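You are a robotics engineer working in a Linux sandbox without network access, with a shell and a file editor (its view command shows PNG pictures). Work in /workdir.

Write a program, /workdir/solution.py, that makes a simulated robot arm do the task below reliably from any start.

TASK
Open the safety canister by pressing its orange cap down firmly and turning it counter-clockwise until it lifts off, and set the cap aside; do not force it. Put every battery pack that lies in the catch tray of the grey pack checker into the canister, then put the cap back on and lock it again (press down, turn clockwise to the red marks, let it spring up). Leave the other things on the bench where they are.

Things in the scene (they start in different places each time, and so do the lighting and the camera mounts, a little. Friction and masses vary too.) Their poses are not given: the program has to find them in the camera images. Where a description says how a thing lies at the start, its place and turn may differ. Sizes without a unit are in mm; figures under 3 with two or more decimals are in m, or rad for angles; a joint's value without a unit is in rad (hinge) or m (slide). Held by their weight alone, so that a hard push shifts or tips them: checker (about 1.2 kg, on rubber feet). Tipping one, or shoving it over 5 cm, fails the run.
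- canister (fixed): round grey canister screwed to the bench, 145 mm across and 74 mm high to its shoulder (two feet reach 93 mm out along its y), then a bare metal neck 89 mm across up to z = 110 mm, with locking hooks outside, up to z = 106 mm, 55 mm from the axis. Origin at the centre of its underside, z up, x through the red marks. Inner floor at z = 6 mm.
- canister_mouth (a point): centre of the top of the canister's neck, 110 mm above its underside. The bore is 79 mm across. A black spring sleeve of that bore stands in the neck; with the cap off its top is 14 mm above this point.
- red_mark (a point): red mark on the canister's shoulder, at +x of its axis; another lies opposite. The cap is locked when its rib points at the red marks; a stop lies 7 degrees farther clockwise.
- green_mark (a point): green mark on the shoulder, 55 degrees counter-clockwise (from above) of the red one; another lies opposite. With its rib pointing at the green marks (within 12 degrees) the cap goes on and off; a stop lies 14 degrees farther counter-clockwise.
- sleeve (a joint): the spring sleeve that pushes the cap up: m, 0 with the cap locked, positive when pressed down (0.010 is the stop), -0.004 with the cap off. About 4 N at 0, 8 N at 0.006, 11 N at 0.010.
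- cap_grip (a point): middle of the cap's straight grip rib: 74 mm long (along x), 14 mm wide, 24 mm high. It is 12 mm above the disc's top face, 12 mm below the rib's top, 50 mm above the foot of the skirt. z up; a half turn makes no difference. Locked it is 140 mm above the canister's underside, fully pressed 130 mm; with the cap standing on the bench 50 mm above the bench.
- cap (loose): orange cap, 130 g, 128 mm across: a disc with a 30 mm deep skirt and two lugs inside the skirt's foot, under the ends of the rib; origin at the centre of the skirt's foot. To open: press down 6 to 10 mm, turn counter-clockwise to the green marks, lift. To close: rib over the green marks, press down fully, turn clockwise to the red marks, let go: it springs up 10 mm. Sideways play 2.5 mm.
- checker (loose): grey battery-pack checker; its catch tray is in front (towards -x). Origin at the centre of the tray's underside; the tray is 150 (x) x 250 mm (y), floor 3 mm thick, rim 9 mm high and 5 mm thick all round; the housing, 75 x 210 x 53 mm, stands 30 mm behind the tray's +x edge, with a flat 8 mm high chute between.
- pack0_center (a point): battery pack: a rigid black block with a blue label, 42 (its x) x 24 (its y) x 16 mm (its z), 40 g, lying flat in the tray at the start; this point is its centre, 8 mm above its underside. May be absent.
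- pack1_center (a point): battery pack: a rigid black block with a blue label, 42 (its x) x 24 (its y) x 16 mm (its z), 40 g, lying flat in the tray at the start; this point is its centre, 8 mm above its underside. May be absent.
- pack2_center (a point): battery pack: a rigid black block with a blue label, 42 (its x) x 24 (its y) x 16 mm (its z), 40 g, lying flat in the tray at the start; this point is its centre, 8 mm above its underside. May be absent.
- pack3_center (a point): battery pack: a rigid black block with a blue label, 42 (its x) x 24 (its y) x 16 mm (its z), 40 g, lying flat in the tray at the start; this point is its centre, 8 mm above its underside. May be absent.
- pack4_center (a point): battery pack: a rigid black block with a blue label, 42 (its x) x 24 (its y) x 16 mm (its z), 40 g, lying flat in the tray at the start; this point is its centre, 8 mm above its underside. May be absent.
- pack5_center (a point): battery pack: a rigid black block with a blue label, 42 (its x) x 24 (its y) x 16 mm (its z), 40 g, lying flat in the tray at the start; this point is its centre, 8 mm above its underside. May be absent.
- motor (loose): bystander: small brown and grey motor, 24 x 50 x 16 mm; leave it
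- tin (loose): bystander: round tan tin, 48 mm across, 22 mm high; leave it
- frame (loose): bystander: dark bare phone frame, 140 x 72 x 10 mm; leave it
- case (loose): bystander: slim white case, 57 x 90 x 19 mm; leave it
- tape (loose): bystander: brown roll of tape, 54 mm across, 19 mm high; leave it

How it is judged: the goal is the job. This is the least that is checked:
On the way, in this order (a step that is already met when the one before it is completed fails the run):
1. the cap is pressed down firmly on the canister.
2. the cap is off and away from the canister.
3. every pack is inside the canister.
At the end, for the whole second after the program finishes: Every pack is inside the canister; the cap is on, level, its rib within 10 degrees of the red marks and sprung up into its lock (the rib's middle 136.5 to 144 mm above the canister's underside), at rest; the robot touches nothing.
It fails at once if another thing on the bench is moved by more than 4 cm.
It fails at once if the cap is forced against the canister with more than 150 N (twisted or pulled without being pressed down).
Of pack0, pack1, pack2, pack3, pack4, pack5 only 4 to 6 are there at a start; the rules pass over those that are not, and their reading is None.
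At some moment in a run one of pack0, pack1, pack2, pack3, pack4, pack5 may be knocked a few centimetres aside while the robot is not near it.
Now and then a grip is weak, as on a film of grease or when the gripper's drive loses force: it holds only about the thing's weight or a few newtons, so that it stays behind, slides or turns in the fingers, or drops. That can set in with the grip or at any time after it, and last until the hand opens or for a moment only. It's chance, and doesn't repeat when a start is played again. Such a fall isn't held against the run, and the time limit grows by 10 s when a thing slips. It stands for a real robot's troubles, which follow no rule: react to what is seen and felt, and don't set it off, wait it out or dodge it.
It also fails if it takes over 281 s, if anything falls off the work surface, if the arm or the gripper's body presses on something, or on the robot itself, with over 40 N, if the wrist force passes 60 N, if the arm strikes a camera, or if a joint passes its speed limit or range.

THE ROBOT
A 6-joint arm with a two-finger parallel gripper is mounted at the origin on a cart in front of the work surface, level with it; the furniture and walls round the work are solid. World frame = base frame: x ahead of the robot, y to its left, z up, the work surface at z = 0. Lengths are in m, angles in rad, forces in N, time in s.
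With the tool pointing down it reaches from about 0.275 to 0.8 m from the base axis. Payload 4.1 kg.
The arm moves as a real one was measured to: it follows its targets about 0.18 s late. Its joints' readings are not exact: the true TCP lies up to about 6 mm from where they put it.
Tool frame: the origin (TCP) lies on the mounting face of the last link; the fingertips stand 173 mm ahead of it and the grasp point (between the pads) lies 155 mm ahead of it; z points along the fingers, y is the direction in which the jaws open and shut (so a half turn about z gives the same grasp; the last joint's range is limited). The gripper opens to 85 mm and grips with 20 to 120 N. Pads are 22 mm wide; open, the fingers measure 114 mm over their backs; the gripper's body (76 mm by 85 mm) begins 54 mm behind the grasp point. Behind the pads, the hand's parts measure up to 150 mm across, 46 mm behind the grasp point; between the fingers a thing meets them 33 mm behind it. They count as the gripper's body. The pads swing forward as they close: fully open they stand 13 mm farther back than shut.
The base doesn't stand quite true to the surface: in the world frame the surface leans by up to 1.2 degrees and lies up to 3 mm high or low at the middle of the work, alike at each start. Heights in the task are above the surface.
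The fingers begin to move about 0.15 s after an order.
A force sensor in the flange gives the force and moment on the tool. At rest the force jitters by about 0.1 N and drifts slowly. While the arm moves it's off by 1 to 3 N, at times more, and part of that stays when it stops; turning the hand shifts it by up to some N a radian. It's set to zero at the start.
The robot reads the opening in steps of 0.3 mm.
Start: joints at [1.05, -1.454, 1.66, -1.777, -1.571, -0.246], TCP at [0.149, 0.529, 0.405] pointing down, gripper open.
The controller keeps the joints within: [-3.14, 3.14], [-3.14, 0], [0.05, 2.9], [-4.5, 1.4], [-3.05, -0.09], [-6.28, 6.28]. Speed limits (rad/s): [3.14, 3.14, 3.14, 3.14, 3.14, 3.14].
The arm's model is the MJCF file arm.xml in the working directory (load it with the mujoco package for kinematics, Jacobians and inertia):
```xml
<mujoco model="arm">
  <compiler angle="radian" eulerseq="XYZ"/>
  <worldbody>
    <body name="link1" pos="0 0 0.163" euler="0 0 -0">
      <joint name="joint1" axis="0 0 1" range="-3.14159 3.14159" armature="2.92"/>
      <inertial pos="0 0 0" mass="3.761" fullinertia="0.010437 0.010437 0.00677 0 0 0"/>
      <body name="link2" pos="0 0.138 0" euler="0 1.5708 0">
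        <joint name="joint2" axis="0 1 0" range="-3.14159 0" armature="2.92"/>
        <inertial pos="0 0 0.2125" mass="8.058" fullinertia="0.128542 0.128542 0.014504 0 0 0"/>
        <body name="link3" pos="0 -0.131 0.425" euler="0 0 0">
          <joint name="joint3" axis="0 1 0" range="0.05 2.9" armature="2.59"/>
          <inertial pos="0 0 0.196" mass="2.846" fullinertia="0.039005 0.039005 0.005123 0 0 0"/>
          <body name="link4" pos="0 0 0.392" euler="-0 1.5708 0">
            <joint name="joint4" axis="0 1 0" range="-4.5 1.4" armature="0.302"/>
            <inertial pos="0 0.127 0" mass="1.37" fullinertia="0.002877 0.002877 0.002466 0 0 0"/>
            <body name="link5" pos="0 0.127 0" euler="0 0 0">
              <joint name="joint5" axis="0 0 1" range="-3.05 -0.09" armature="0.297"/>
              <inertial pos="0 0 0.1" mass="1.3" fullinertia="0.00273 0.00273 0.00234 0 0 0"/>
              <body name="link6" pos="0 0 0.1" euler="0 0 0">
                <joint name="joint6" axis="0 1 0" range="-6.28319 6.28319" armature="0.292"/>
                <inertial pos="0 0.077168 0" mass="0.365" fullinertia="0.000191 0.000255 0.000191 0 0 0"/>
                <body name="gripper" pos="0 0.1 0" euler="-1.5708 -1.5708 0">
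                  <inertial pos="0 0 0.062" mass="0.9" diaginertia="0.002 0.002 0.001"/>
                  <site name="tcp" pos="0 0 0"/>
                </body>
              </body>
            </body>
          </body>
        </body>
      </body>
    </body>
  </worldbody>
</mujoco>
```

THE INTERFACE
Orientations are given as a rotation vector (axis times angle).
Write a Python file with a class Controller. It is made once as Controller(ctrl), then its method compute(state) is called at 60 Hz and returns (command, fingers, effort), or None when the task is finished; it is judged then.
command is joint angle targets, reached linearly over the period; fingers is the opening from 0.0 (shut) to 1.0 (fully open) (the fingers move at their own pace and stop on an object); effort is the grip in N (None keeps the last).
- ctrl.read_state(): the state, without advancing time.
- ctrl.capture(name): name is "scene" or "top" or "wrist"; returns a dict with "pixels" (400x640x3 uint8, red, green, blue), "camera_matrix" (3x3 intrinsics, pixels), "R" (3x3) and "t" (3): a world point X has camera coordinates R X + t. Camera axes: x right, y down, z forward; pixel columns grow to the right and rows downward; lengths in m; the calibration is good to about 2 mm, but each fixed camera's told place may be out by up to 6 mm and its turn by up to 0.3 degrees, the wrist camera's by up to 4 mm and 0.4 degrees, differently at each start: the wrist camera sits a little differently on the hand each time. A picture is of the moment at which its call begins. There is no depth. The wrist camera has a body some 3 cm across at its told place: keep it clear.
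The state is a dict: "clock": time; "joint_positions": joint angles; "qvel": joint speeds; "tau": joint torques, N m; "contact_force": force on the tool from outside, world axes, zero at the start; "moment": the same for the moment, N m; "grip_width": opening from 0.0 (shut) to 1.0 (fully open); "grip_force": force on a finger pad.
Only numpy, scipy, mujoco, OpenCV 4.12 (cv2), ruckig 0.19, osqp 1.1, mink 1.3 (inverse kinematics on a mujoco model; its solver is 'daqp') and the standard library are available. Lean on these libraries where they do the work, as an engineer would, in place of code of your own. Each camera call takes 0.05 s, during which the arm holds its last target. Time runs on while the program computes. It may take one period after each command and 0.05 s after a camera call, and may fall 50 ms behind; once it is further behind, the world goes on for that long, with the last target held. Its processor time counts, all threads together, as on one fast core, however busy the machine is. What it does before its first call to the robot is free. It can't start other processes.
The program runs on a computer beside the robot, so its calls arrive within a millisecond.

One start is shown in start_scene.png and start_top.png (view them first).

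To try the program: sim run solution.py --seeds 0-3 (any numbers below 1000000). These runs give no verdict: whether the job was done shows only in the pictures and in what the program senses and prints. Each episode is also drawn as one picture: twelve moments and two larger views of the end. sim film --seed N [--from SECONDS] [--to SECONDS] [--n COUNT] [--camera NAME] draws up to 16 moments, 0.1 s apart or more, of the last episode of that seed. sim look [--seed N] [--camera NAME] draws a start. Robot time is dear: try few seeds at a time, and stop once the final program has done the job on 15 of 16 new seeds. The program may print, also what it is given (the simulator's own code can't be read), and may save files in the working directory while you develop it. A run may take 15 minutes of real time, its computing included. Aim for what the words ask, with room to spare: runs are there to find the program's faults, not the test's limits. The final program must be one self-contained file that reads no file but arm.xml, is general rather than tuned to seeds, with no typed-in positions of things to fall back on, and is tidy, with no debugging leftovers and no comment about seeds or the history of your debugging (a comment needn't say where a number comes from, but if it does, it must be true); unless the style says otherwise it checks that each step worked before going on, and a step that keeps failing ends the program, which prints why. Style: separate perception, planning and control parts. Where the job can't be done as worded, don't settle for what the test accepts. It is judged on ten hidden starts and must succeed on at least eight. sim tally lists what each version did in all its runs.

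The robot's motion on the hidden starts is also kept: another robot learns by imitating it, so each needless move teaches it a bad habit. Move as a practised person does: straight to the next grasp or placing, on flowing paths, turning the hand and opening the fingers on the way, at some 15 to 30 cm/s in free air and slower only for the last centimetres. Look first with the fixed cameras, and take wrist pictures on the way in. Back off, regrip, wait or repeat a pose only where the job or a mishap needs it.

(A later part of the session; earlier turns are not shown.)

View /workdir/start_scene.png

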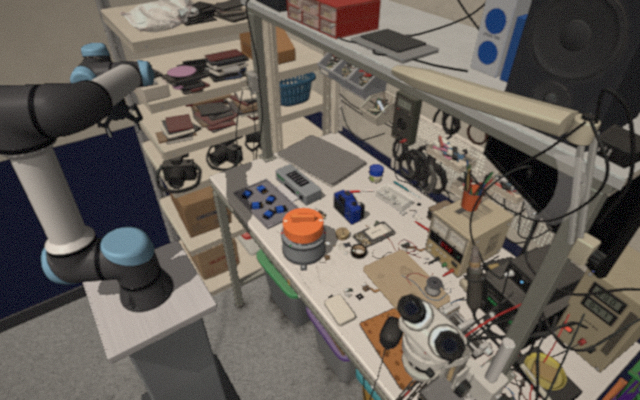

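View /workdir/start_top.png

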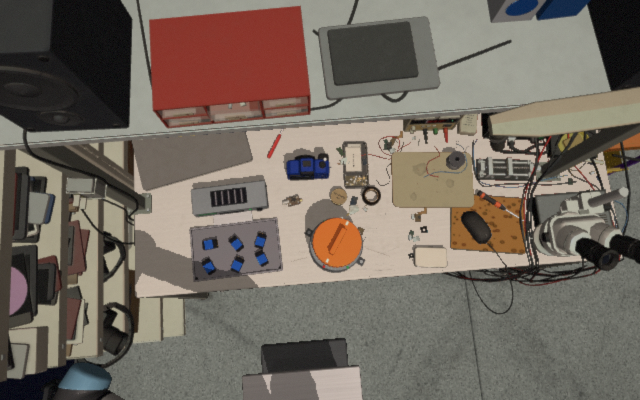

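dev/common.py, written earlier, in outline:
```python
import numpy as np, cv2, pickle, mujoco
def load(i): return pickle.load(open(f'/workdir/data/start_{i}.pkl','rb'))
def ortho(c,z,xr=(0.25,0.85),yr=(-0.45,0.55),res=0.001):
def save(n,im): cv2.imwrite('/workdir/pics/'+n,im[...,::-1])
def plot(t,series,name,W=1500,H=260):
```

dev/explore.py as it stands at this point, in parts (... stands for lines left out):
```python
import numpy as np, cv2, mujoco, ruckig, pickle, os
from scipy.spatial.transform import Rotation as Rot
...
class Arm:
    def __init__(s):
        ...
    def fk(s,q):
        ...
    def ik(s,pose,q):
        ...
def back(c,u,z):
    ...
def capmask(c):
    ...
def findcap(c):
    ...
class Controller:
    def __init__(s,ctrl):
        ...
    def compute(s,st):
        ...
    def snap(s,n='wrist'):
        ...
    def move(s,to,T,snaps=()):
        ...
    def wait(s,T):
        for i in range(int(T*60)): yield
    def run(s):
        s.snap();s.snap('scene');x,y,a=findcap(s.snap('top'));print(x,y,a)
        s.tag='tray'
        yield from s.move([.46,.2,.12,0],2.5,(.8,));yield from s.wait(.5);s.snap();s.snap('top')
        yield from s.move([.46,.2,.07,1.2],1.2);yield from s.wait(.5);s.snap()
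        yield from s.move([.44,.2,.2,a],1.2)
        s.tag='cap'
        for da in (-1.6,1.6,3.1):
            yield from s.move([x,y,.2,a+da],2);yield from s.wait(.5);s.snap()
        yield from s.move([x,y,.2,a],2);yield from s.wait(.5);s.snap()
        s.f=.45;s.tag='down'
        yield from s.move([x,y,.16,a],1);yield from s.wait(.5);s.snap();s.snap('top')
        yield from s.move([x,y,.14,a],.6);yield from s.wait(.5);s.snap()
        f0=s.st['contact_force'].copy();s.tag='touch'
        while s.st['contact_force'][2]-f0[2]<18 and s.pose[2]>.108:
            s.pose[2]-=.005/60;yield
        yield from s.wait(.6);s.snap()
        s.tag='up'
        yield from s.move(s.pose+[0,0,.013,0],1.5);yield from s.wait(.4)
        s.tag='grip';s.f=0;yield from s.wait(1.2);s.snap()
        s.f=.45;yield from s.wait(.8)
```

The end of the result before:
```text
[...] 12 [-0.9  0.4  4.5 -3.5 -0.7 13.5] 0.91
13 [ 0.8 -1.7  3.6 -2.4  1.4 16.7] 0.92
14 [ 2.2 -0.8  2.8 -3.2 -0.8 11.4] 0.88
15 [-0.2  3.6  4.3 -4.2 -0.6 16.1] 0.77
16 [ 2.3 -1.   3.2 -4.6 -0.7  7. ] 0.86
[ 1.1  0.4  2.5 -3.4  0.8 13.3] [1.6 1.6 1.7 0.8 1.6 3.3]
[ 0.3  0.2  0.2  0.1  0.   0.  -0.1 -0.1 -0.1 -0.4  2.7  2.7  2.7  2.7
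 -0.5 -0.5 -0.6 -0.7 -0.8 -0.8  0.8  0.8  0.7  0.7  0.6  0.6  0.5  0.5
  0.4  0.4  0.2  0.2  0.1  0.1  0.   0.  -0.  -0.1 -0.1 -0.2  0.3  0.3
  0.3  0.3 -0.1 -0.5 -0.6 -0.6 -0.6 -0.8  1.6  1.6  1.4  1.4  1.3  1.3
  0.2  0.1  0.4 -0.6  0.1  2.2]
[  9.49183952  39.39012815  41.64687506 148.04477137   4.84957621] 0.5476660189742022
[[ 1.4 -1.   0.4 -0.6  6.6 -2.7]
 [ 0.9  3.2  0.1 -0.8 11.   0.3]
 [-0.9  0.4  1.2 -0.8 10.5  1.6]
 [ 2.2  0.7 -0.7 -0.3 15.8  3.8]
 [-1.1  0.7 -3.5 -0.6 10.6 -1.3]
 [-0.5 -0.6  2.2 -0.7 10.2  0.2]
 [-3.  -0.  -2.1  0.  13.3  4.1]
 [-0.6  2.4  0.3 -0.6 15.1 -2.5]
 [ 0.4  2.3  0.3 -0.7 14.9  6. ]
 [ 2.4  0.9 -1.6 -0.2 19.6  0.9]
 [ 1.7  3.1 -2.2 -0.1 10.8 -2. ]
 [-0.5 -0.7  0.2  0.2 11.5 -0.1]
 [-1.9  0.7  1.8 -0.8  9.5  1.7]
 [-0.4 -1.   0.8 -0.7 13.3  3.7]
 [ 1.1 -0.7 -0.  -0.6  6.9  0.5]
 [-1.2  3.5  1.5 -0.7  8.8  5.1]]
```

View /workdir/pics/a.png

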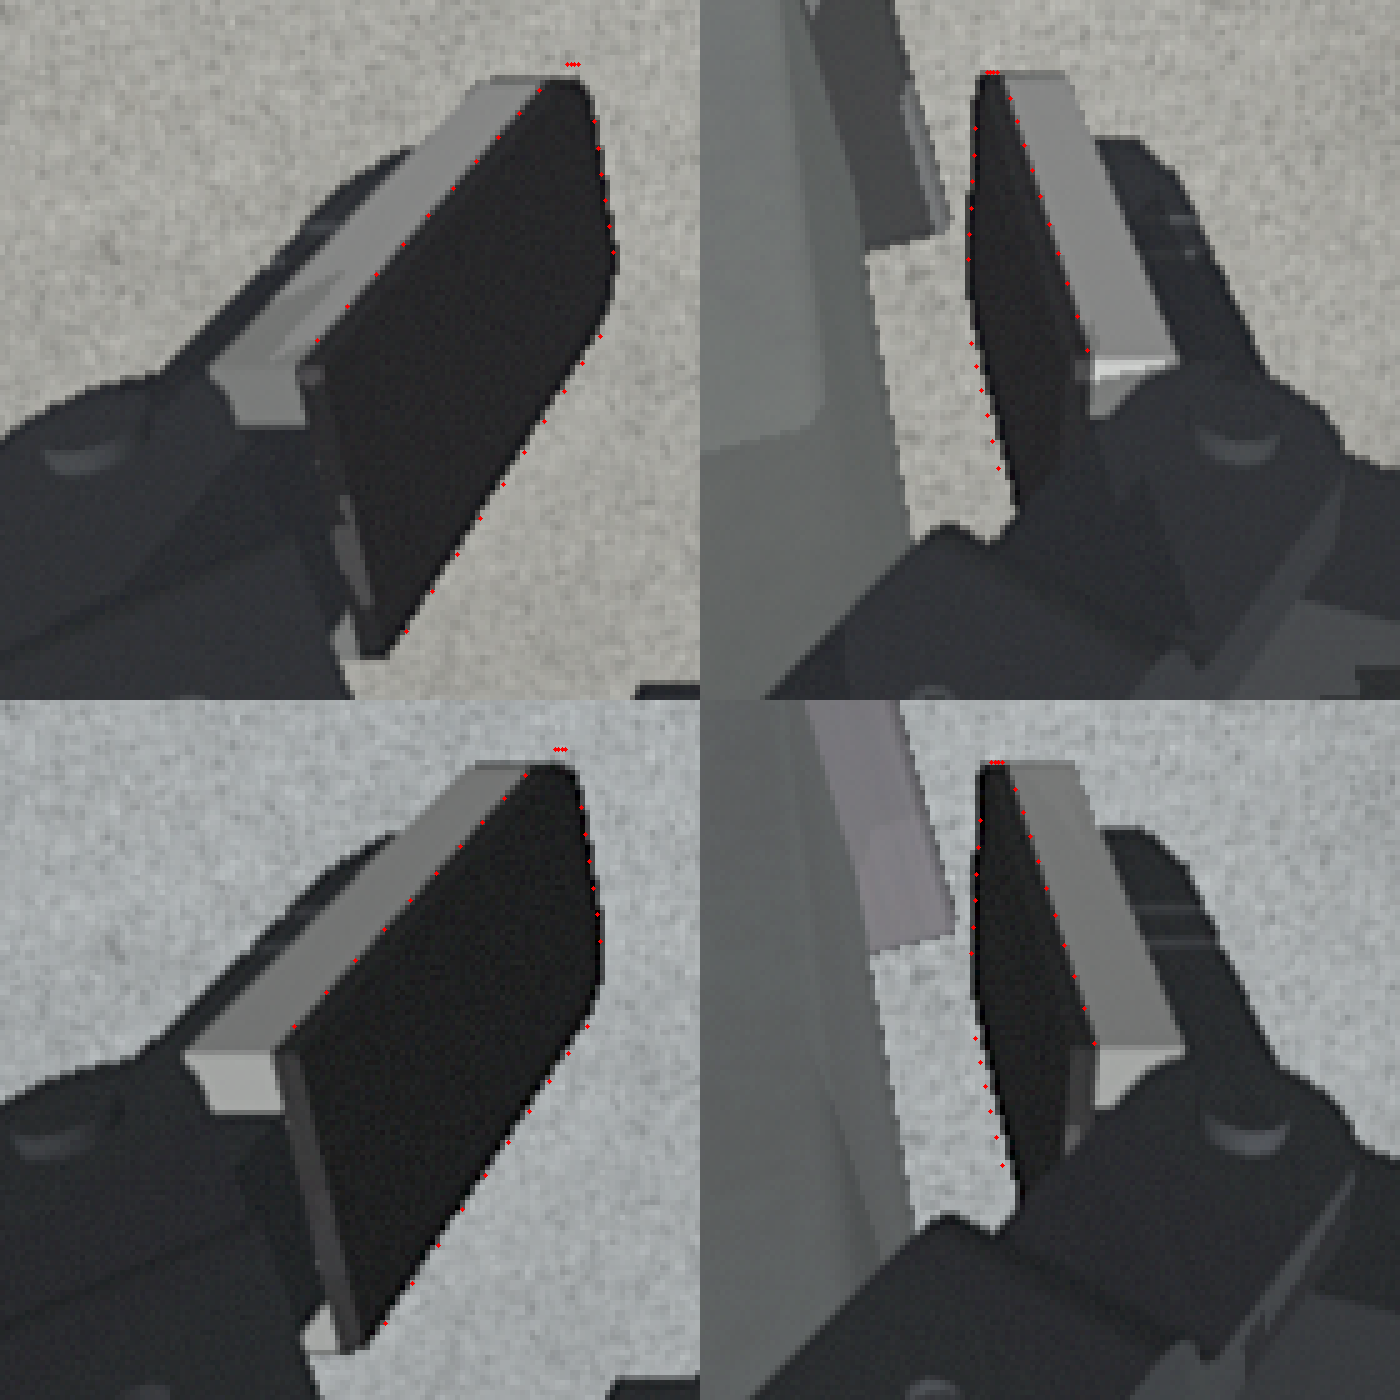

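```bash
cd /workdir/dev; python - <<'E'
s=open('explore.py').read()
s=s[:s.index("    def run(s):")]+'''    def touch(s,F,v,zmin):
        f0=s.st['contact_force'][2]
        while s.st['contact_force'][2]-f0<F and s.pose[2]>zmin:
            s.pose[2]-=v/60;yield
        print(s.tag,s.a.fk(s.st['joint_positions'])[0].round(4),s.st['contact_force'][2]-f0)
    def run(s):
        s.snap();s.f=0
        for (x,y) in ((.43,.39),(.43,-.02),(.46,-.29),(.68,.09)):
            s.tag='bench'
            yield from s.move([x,y,.17,1.3],2);yield from s.move([x,y,.014,1.3],1);yield from s.wait(.3)
            yield from s.touch(3,.01,-.012);yield from s.move([x,y,.17,1.3],1)
        x,y,a=.580,.0047,-.665;s.f=.45;s.tag='cap'
        yield from s.move([x,y,.19,a],2);yield from s.move([x,y,.133,a],1);yield from s.wait(.3)
        s.f=0;yield from s.wait(.6);s.tag='press'
        yield from s.touch(14,.01,.11);yield from s.wait(.2);yield from s.move(s.pose+[0,0,.0025,0],.3)
        s.tag='turn';b=a+np.radians(53);yield from s.move([x,y,s.pose[2],b],1.5);yield from s.wait(.3);s.snap()
        s.tag='lift';yield from s.move([x,y,.185,b],2);s.snap()
        s.tag='park';yield from s.move([.46,-.14,.185,b],1.2);yield from s.move([.46,-.14,.052,b],1.2);yield from s.wait(.3);s.snap()
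        yield from s.touch(5,.01,.02);yield from s.wait(.3);P=s.pose+[0,0,.001,0];s.f=.45;yield from s.wait(.5)
        yield from s.move([.46,-.14,.10,b],.8);s.snap();yield from s.move([.46,-.14,.17,b],.8)
        s.tag='look';yield from s.move([x-.06,y,.17,0],1.2);yield from s.wait(.3);s.snap()
        yield from s.move([x,y,.16,0],.8);yield from s.wait(.3);s.snap();s.snap('scene')
        yield from s.move([x,y,.104,0],1.2);yield from s.wait(.3);s.snap();yield from s.move([x,y,.17,0],.8)
        yield from s.move([.46,-.14,.17,b],1.2);s.snap('top');yield from s.move(P,1.2);s.f=0;yield from s.wait(.7)
        yield from s.move([.46,-.14,.185,b],1.2);yield from s.move([x,y,.185,b],1.2);s.tag='on'
        yield from s.touch(14,.015,.11);yield from s.wait(.2);yield from s.move(s.pose+[0,0,.003,0],.3)
        s.tag='turn2';yield from s.move([x,y,s.pose[2],a-.035],1.5);yield from s.wait(.3)
        s.tag='rise';yield from s.move(s.pose+[0,0,.007,0],.7);s.f=.45;yield from s.wait(.4);yield from s.move([x,y,.19,a],1);yield from s.wait(.3);s.snap()
'''
open('explore2.py','w').write(s)
E
cd ..; sim run dev/explore2.py --seeds 0; cd dev; python - <<'E'
from common import *
log,pics=pickle.load(open('../data/ex_17.pkl','rb'))
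sheet([p['pixels'] for p in pics[1:]],'a.png')
A=lambda k,l=log:np.array([x[k] for x in l])
for n,tags in (('b.png',('press','turn','lift')),('c.png',('on','turn2','rise'))):
  l=[x for x in log if x['tag'] in tags]
  plot(A('clock',l),[('F',A('contact_force',l)),('Mz',A('moment',l)[:,2]),('z',np.c_[A('p',l)[:,2],A('cmd',l)[:,2]]),('w',A('grip_width',l)*85)],n,H=220)
E
```

View /workdir/pics/a.png

View /workdir/pics/b.png

View /workdir/pics/c.png

```text
seed 0: stopped at 0.90 s: the arm or the gripper's body pressed on something with over 40 N (gripper body/arm wrist3 on rack_load_mid_c0) (0.9 s)
  peaks (forces smoothed over 0.04 s; joint_speed as a share of its limit): {'wrist_N': 40.3, 'joint_speed': 0.15}
seed 0 drawn, picture: /workdir/pics/film_18_0.png
1 run
Traceback (most recent call last):
  File "<stdin>", line 2, in <module>
FileNotFoundError: [Errno 2] No such file or directory: '../data/ex_17.pkl'
```

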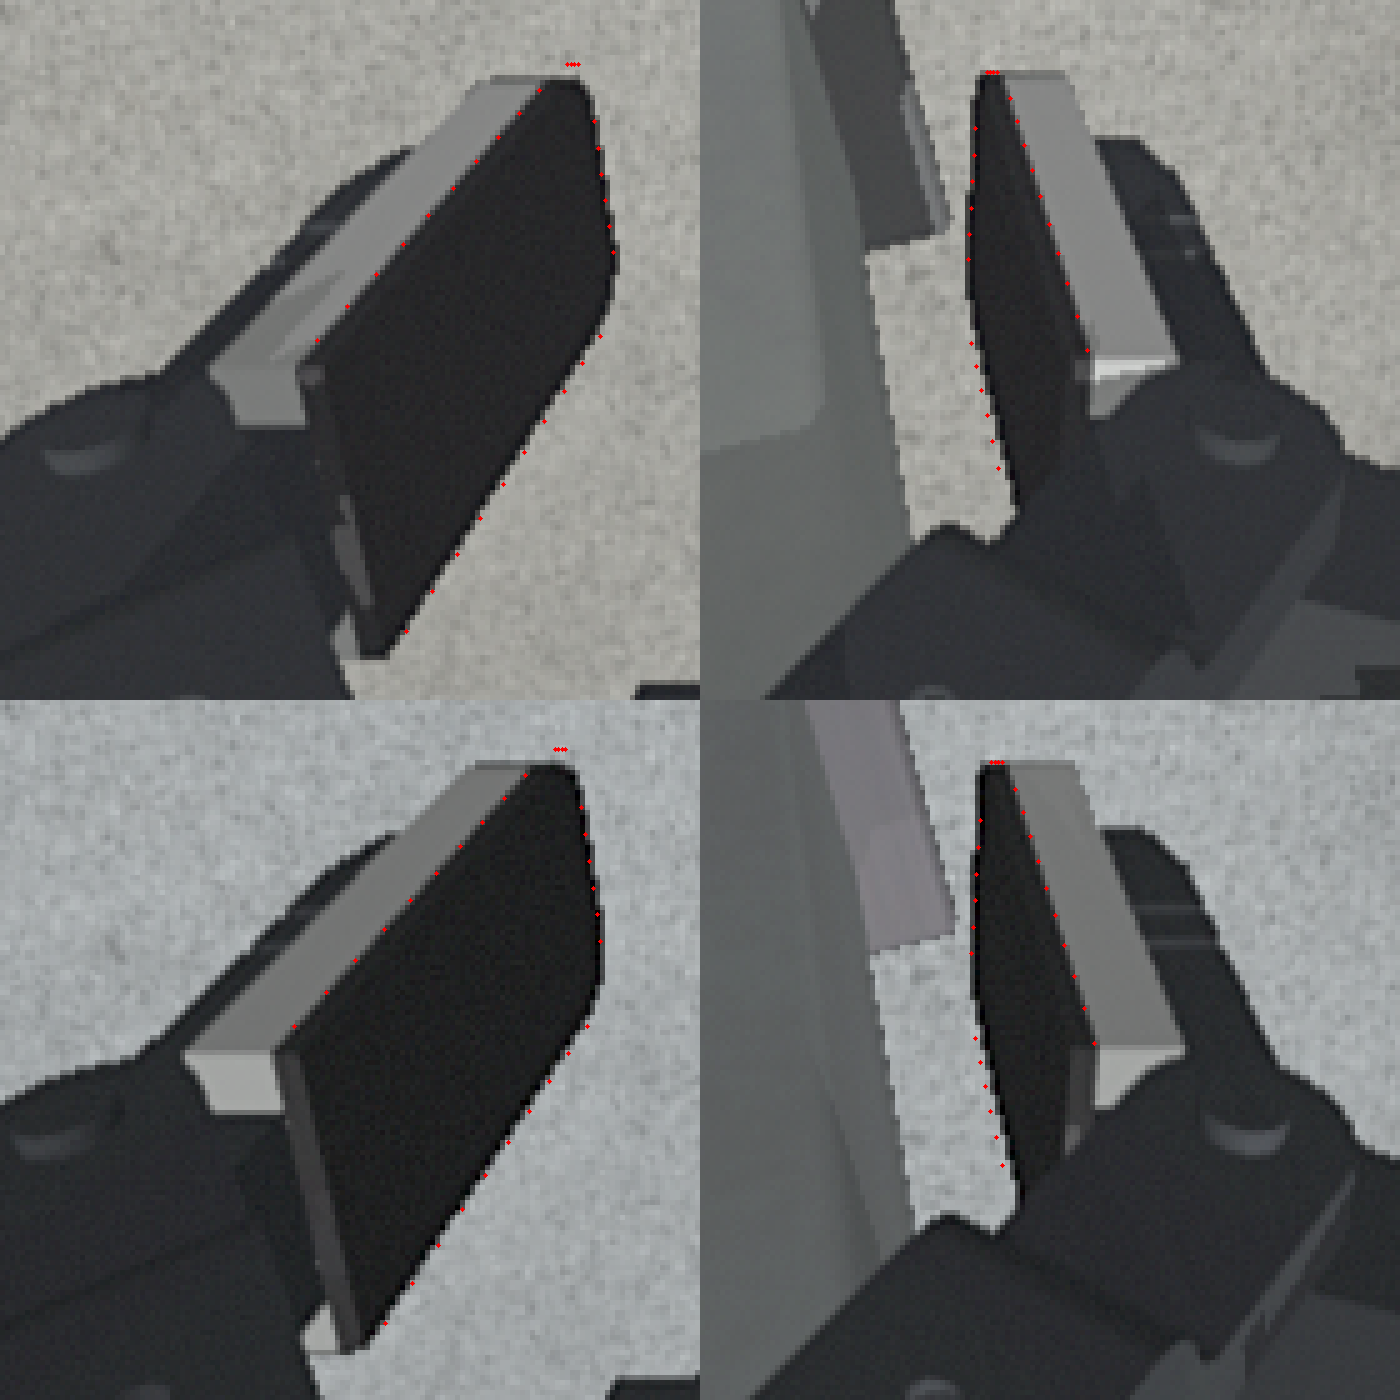

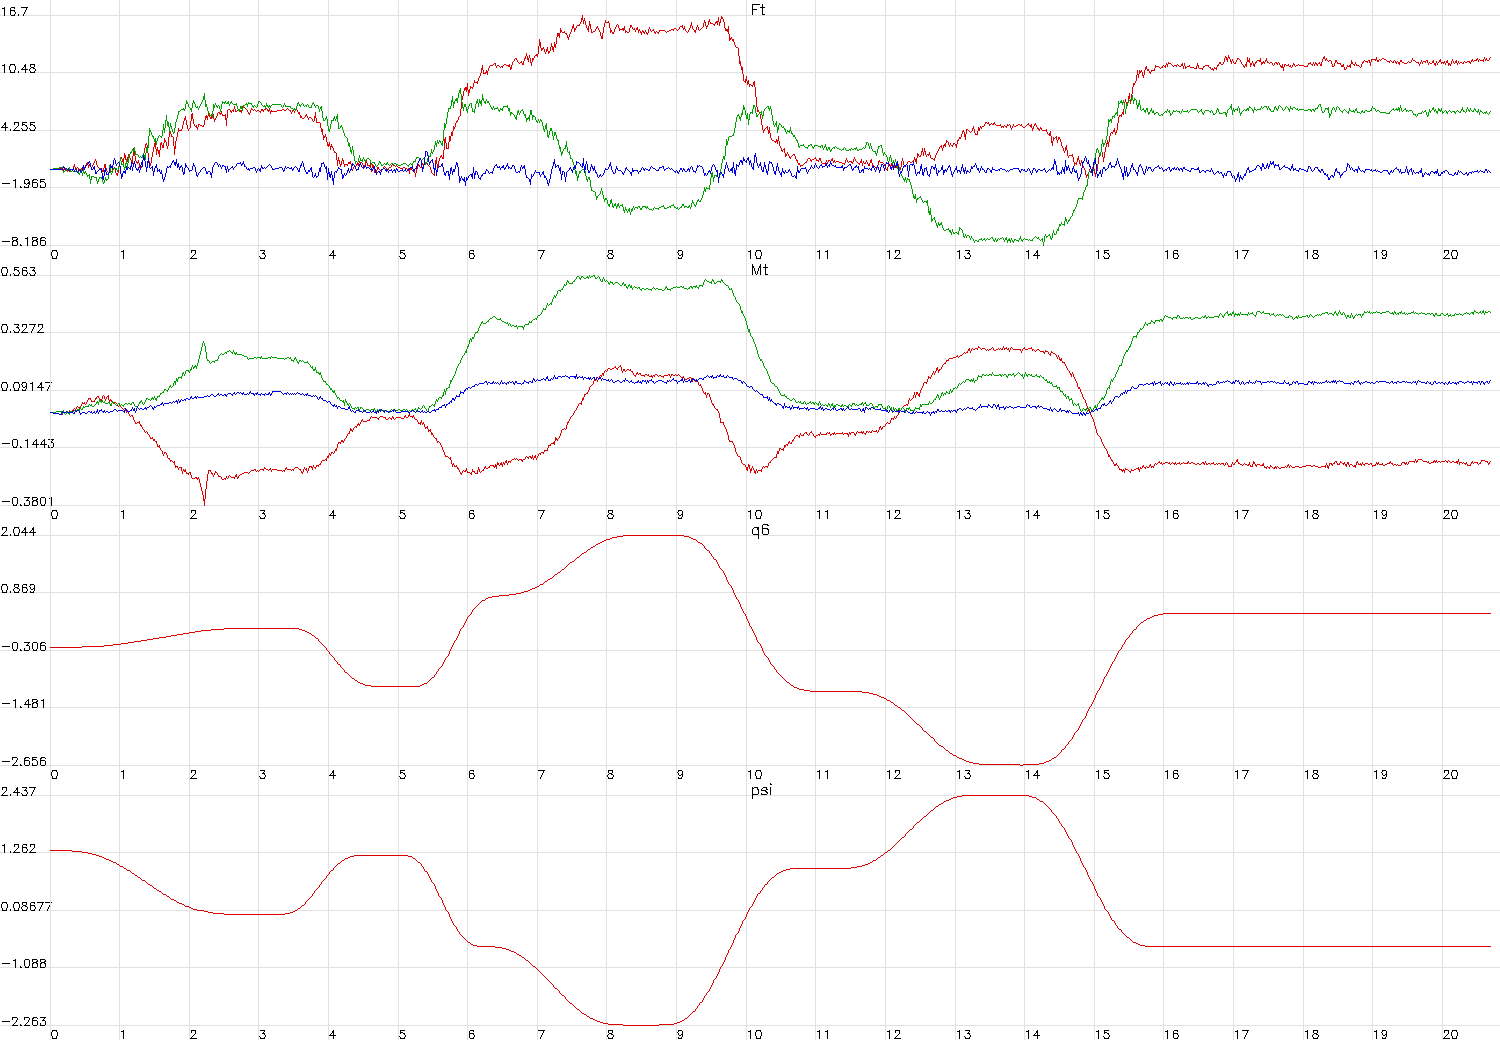

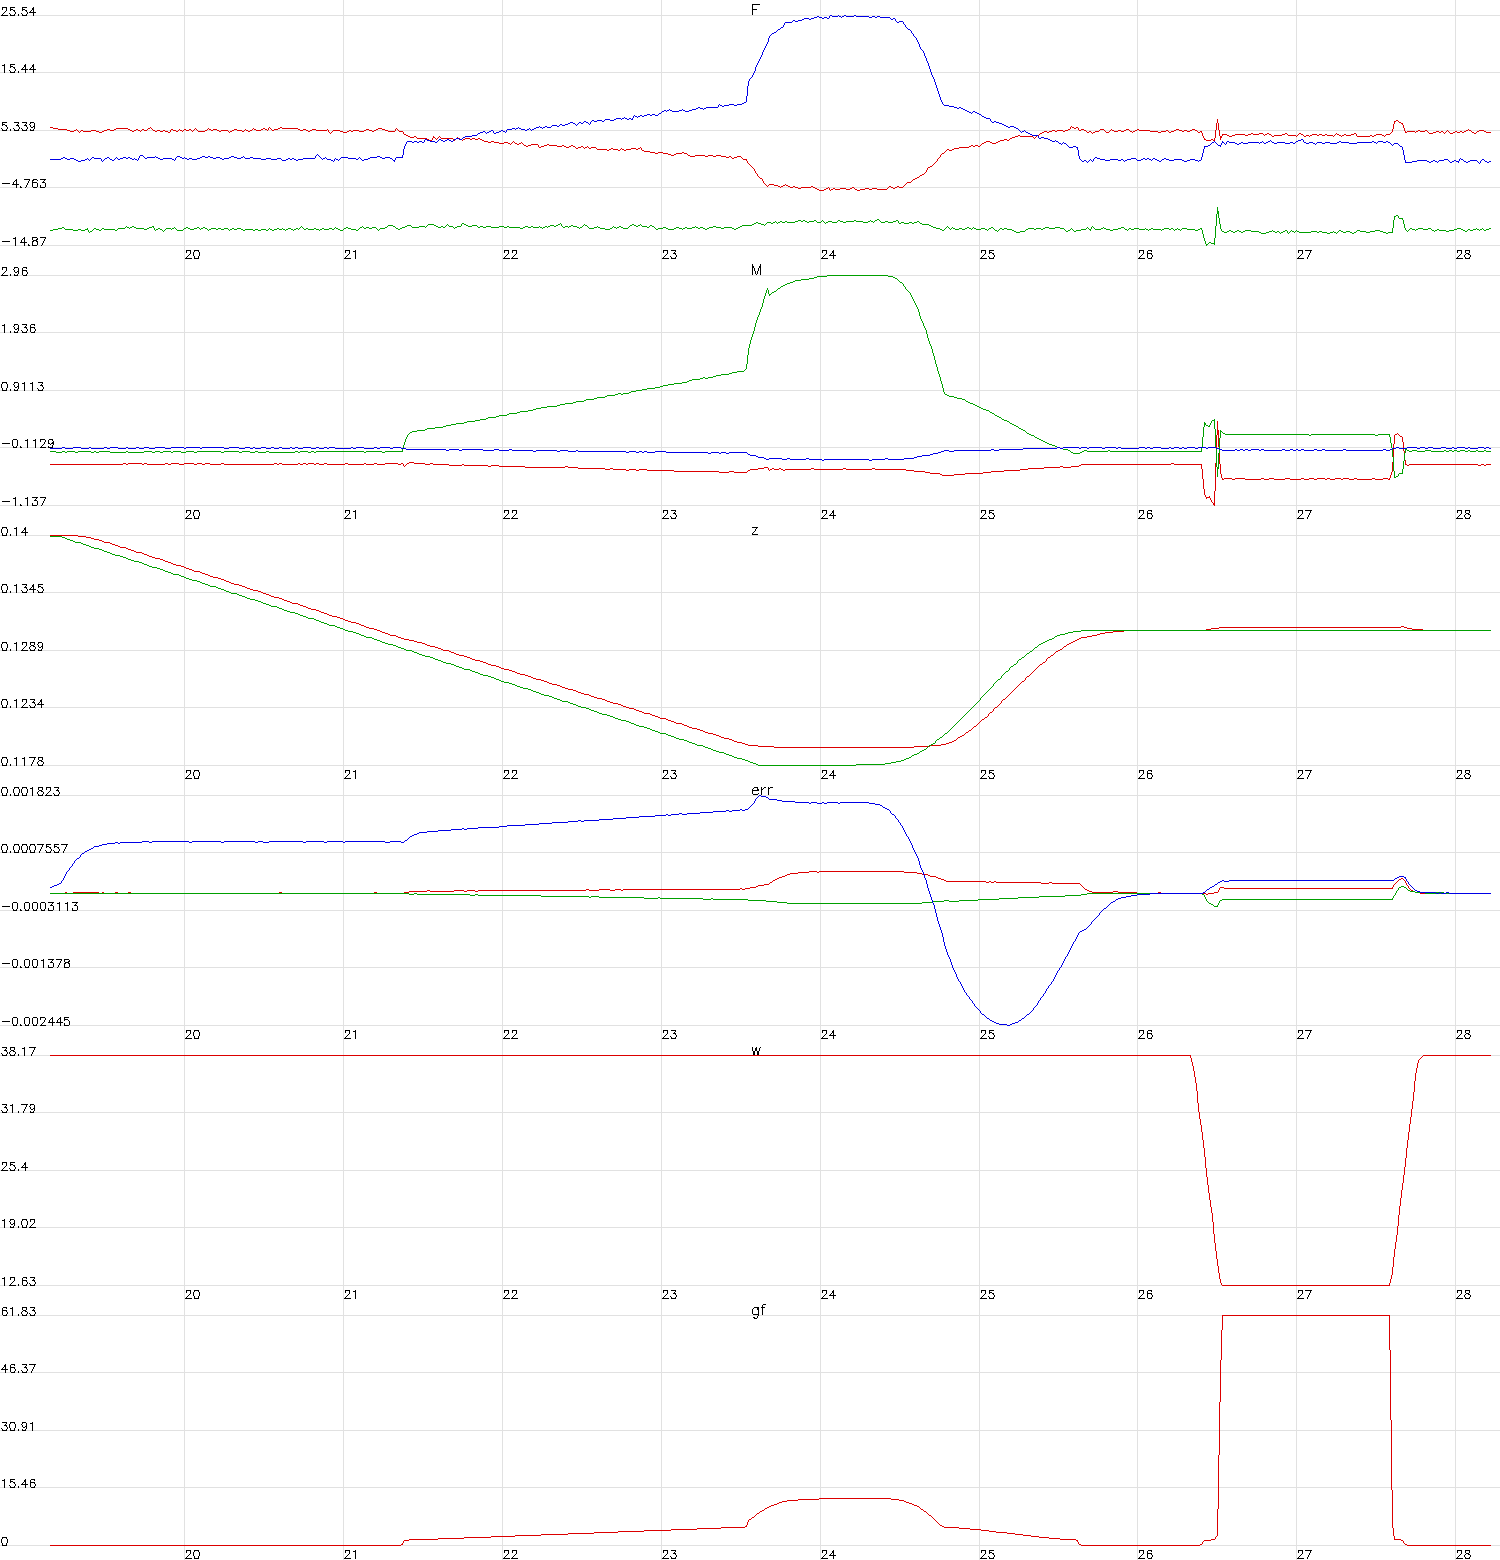

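```bash
cd /workdir/dev; python - <<'E'
from common import *
s=load(0);w=s['wrist'];t=s['top']
def ray(c,u): return -c['R'].T@c['t'],c['R'].T@np.linalg.solve(c['camera_matrix'],[*u,1])
for uw in ((437,215),(515,195)):
  for ut in ((99,340),(56,350),(132,328),(160,328)):
    (a,d),(b,e)=ray(w,uw),ray(t,ut);x=np.linalg.lstsq(np.c_[d,-e],b-a,rcond=None)[0];print(uw,ut,(a+d*x[0]).round(3),np.linalg.norm(a+d*x[0]-b-e*x[1]).round(3))
E
sed -i 's/s.snap();s.f=0$/s.snap();s.f=0;yield from s.move([.33,.25,.2,1.3],1.8)/; s/(.43,.39),/(.42,.385),/; s/yield from s.move(\[x,y,.17,1.3\],2);yield from s.move(\[x,y,.014,1.3\],1)/yield from s.move([x,y,.17,-.0],2);yield from s.move([x,y,.014,0],1)/; s/s.move(\[x,y,.17,1.3\],1)/s.move([x,y,.17,0],1)/; s/(.68,.09)/(.69,.075)/' explore2.py
cd ..; sim run dev/explore2.py --seeds 0; cd dev; rm ../pics/[abc].png; cat > show2.py <<'E'
from common import *
log,pics=pickle.load(open('../data/ex_17.pkl','rb'))
sheet([p['pixels'] for p in pics[1:]],'a.png')
A=lambda k,l=log:np.array([x[k] for x in l])
for n,tags in (('b.png',('press','turn','lift')),('c.png',('on','turn2','rise'))):
  l=[x for x in log if x['tag'] in tags]
  plot(A('clock',l),[('F',A('contact_force',l)),('Mz',A('moment',l)[:,2]),('z',np.c_[A('p',l)[:,2],A('cmd',l)[:,2]]),('w',A('grip_width',l)*85)],n,H=220)
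E
python show2.py
```

```text
(437, 215) (99, 340) [0.249 0.486 0.121] 0.001
(437, 215) (56, 350) [0.225 0.533 0.227] 0.014
(437, 215) (132, 328) [0.272 0.44  0.021] 0.0
(437, 215) (160, 328) [ 0.291  0.401 -0.066] 0.028
(515, 195) (99, 340) [0.291 0.501 0.155] 0.047
(515, 195) (56, 350) [0.252 0.54  0.242] 0.014
(515, 195) (132, 328) [0.329 0.463 0.071] 0.066
(515, 195) (160, 328) [0.357 0.435 0.01 ] 0.108
seed 0: ran (61.0 s, 0.07 s of it while the program computed)
  peaks (forces smoothed over 0.04 s; joint_speed as a share of its limit): {'wrist_N': 48.29, 'joint_speed': 0.43}
  printed:
    bench [4.20e-01 3.85e-01 1.00e-04] 7.072152966000042
    bench [ 0.43   -0.02    0.0046] 11.141958552848394
    bench [ 0.46   -0.29    0.0072] 6.115067859643173
    bench [6.9e-01 7.5e-02 6.0e-04] 4.3245906653223996
    press [0.58   0.0046 0.123 ] 15.125653098065975
    park [ 0.46   -0.14    0.0443] 5.64377301338668
    on [0.5801 0.0046 0.1214] 17.550306442030493
seed 0 drawn, picture: /workdir/pics/film_19_0.png
1 run
```

View /workdir/pics/a.png

View /workdir/pics/b.png

View /workdir/pics/c.png

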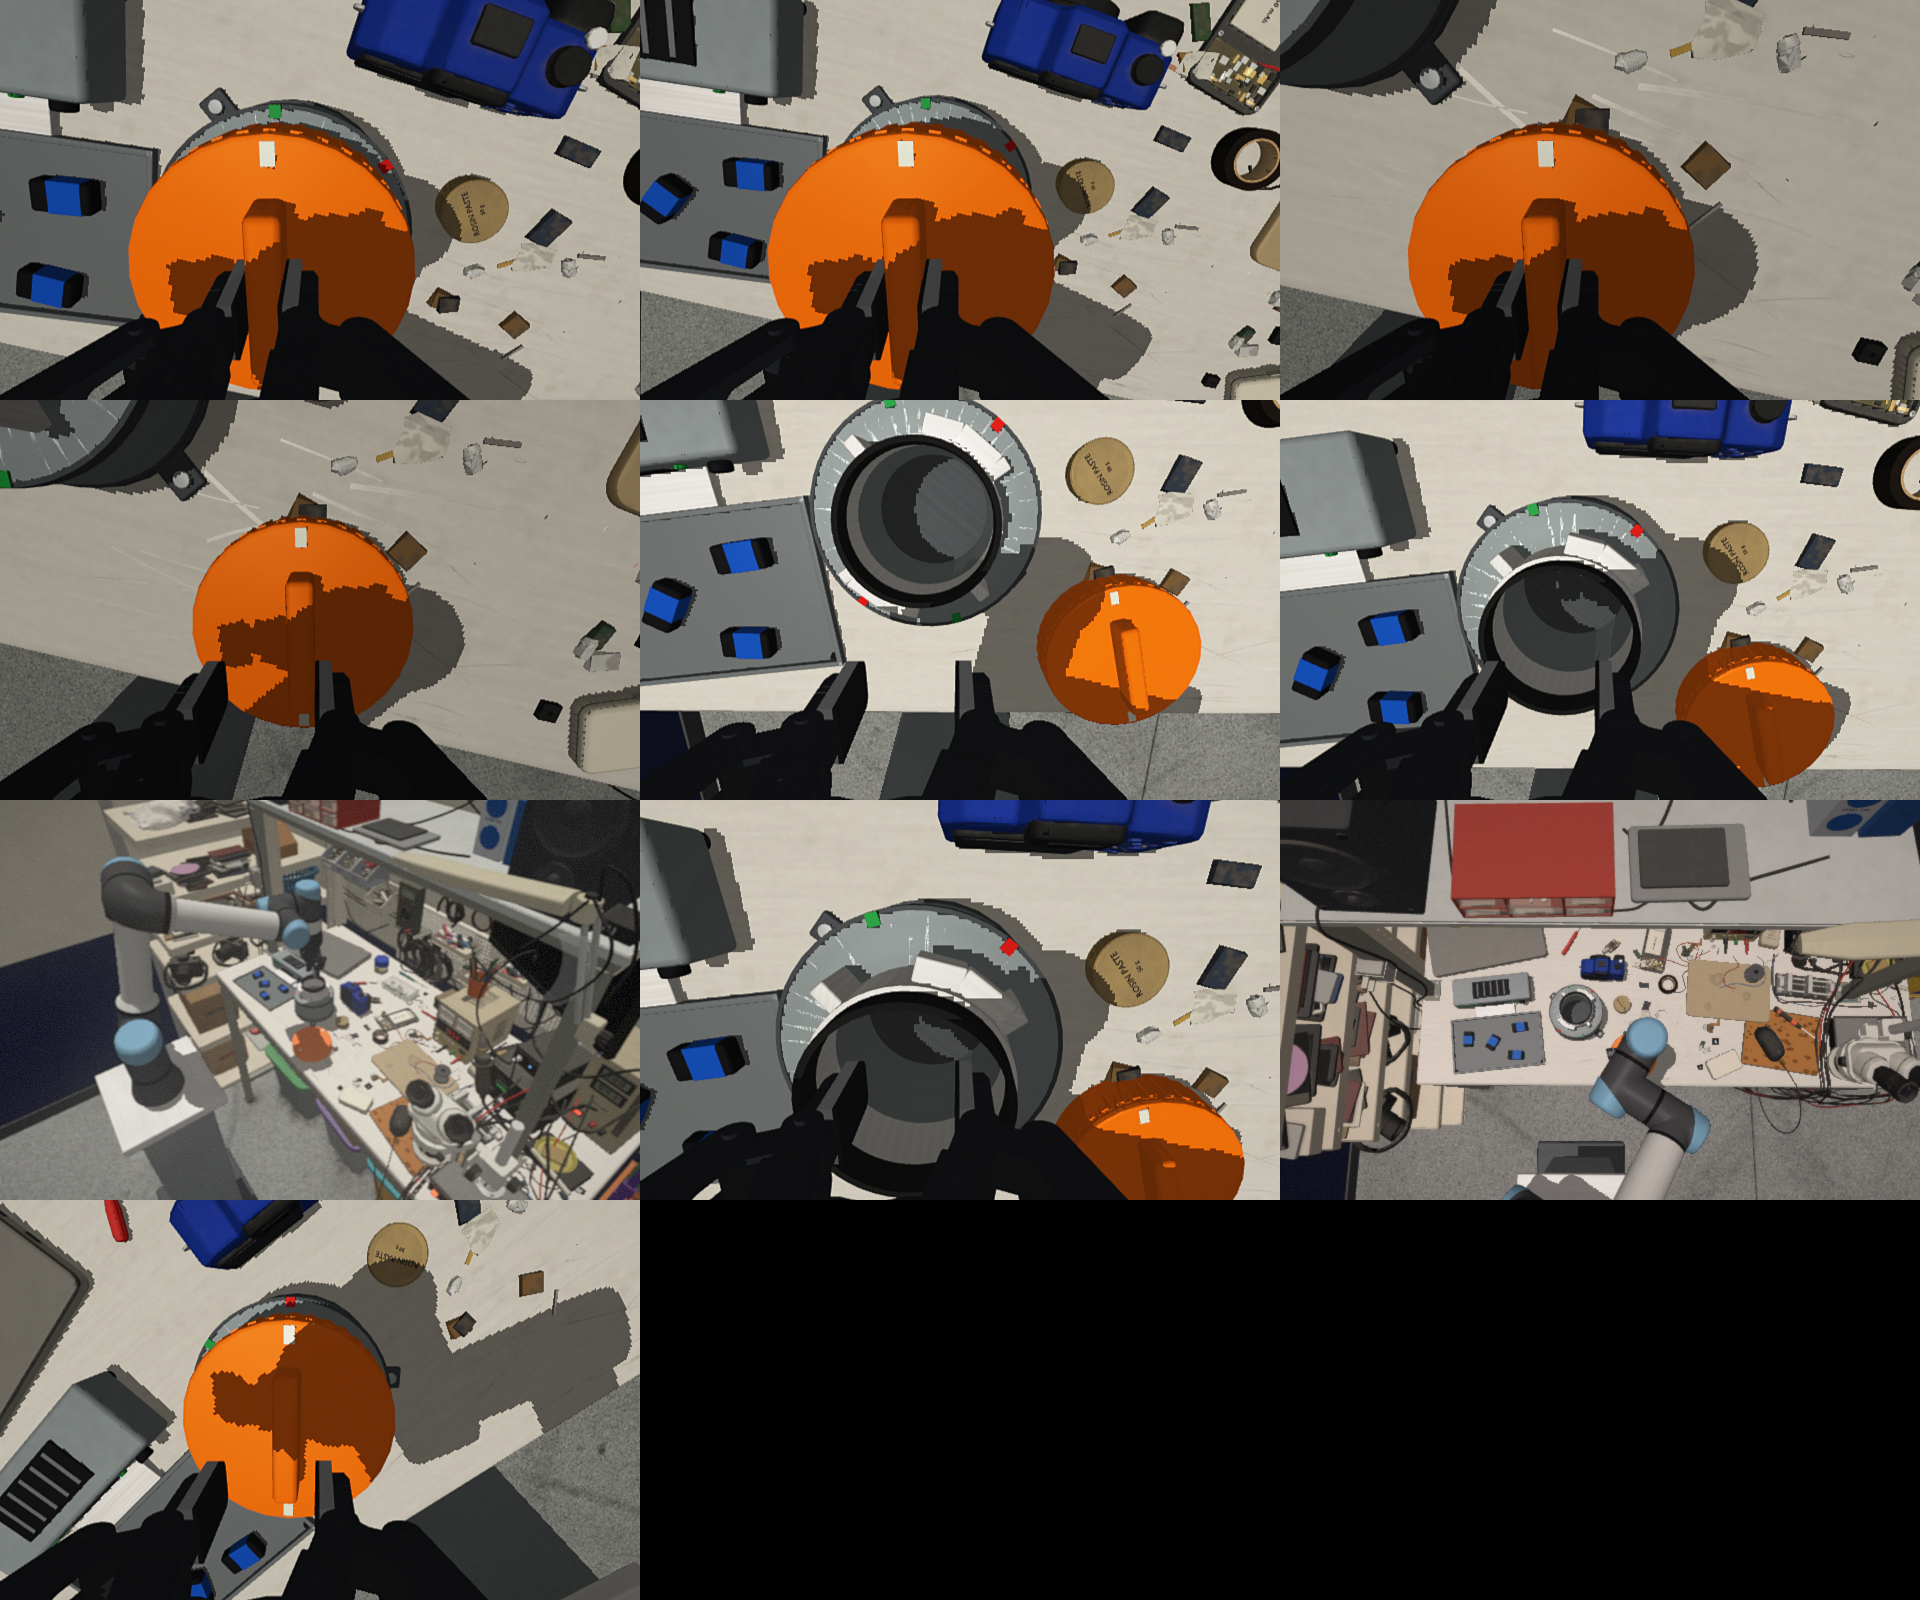

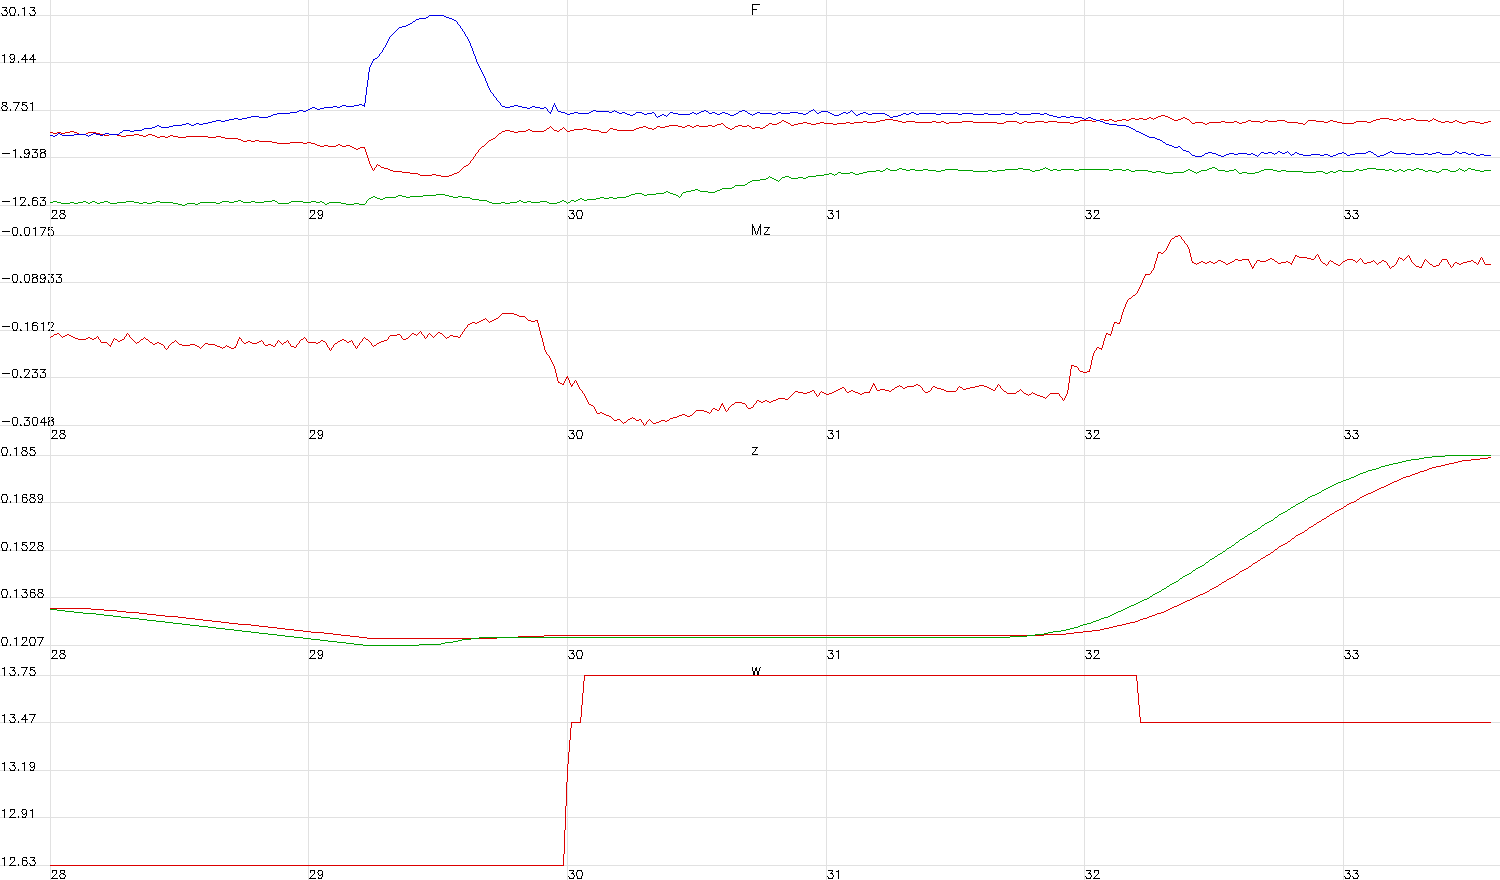

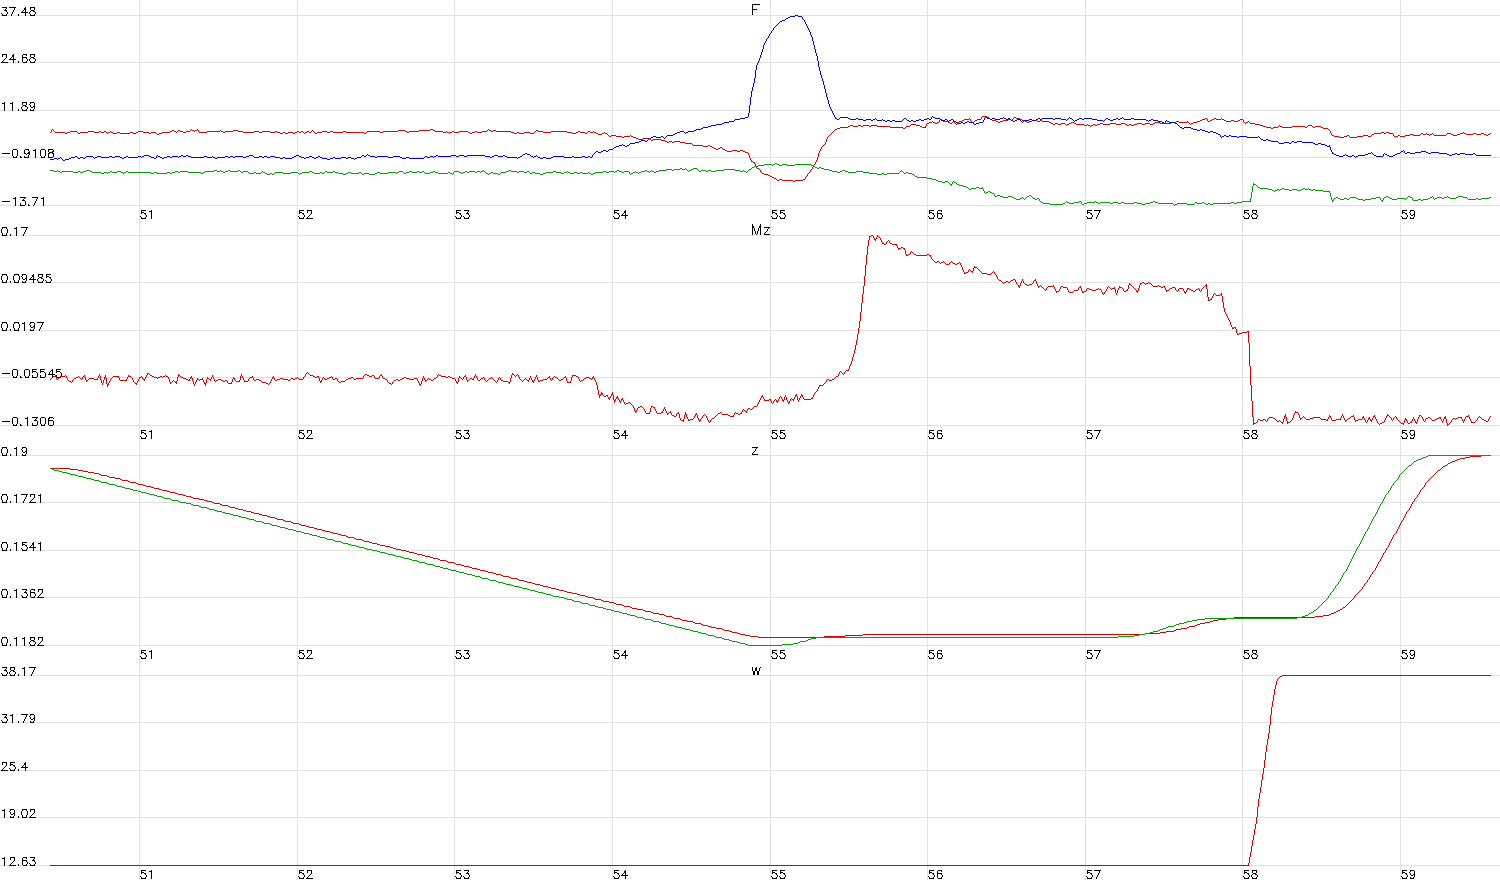

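```bash
cd /workdir/dev; python - <<'E'
from common import *
log,pics=pickle.load(open('../data/ex_17.pkl','rb'))
A=lambda k,l=log:np.array([x[k] for x in l])
plot(A('clock'),[('F',A('contact_force')),('gf',A('grip_force')),('z',A('p')[:,2]),('w',A('grip_width')*85)],'b.png',H=200)
P=np.array([[.42,.385,.0001],[.43,-.02,.0046],[.46,-.29,.0072],[.69,.075,.0006]]);x=np.linalg.lstsq(np.c_[P[:,0]-.5,P[:,1],P[:,0]*0+1],P[:,2],rcond=None);print(x)
E
```

View /workdir/pics/b.png

```text
(array([-0.01109656, -0.01119193,  0.0035447 ]), array([4.72647463e-09]), np.int32(3), array([2.00149243, 0.48212722, 0.22120444]))
```

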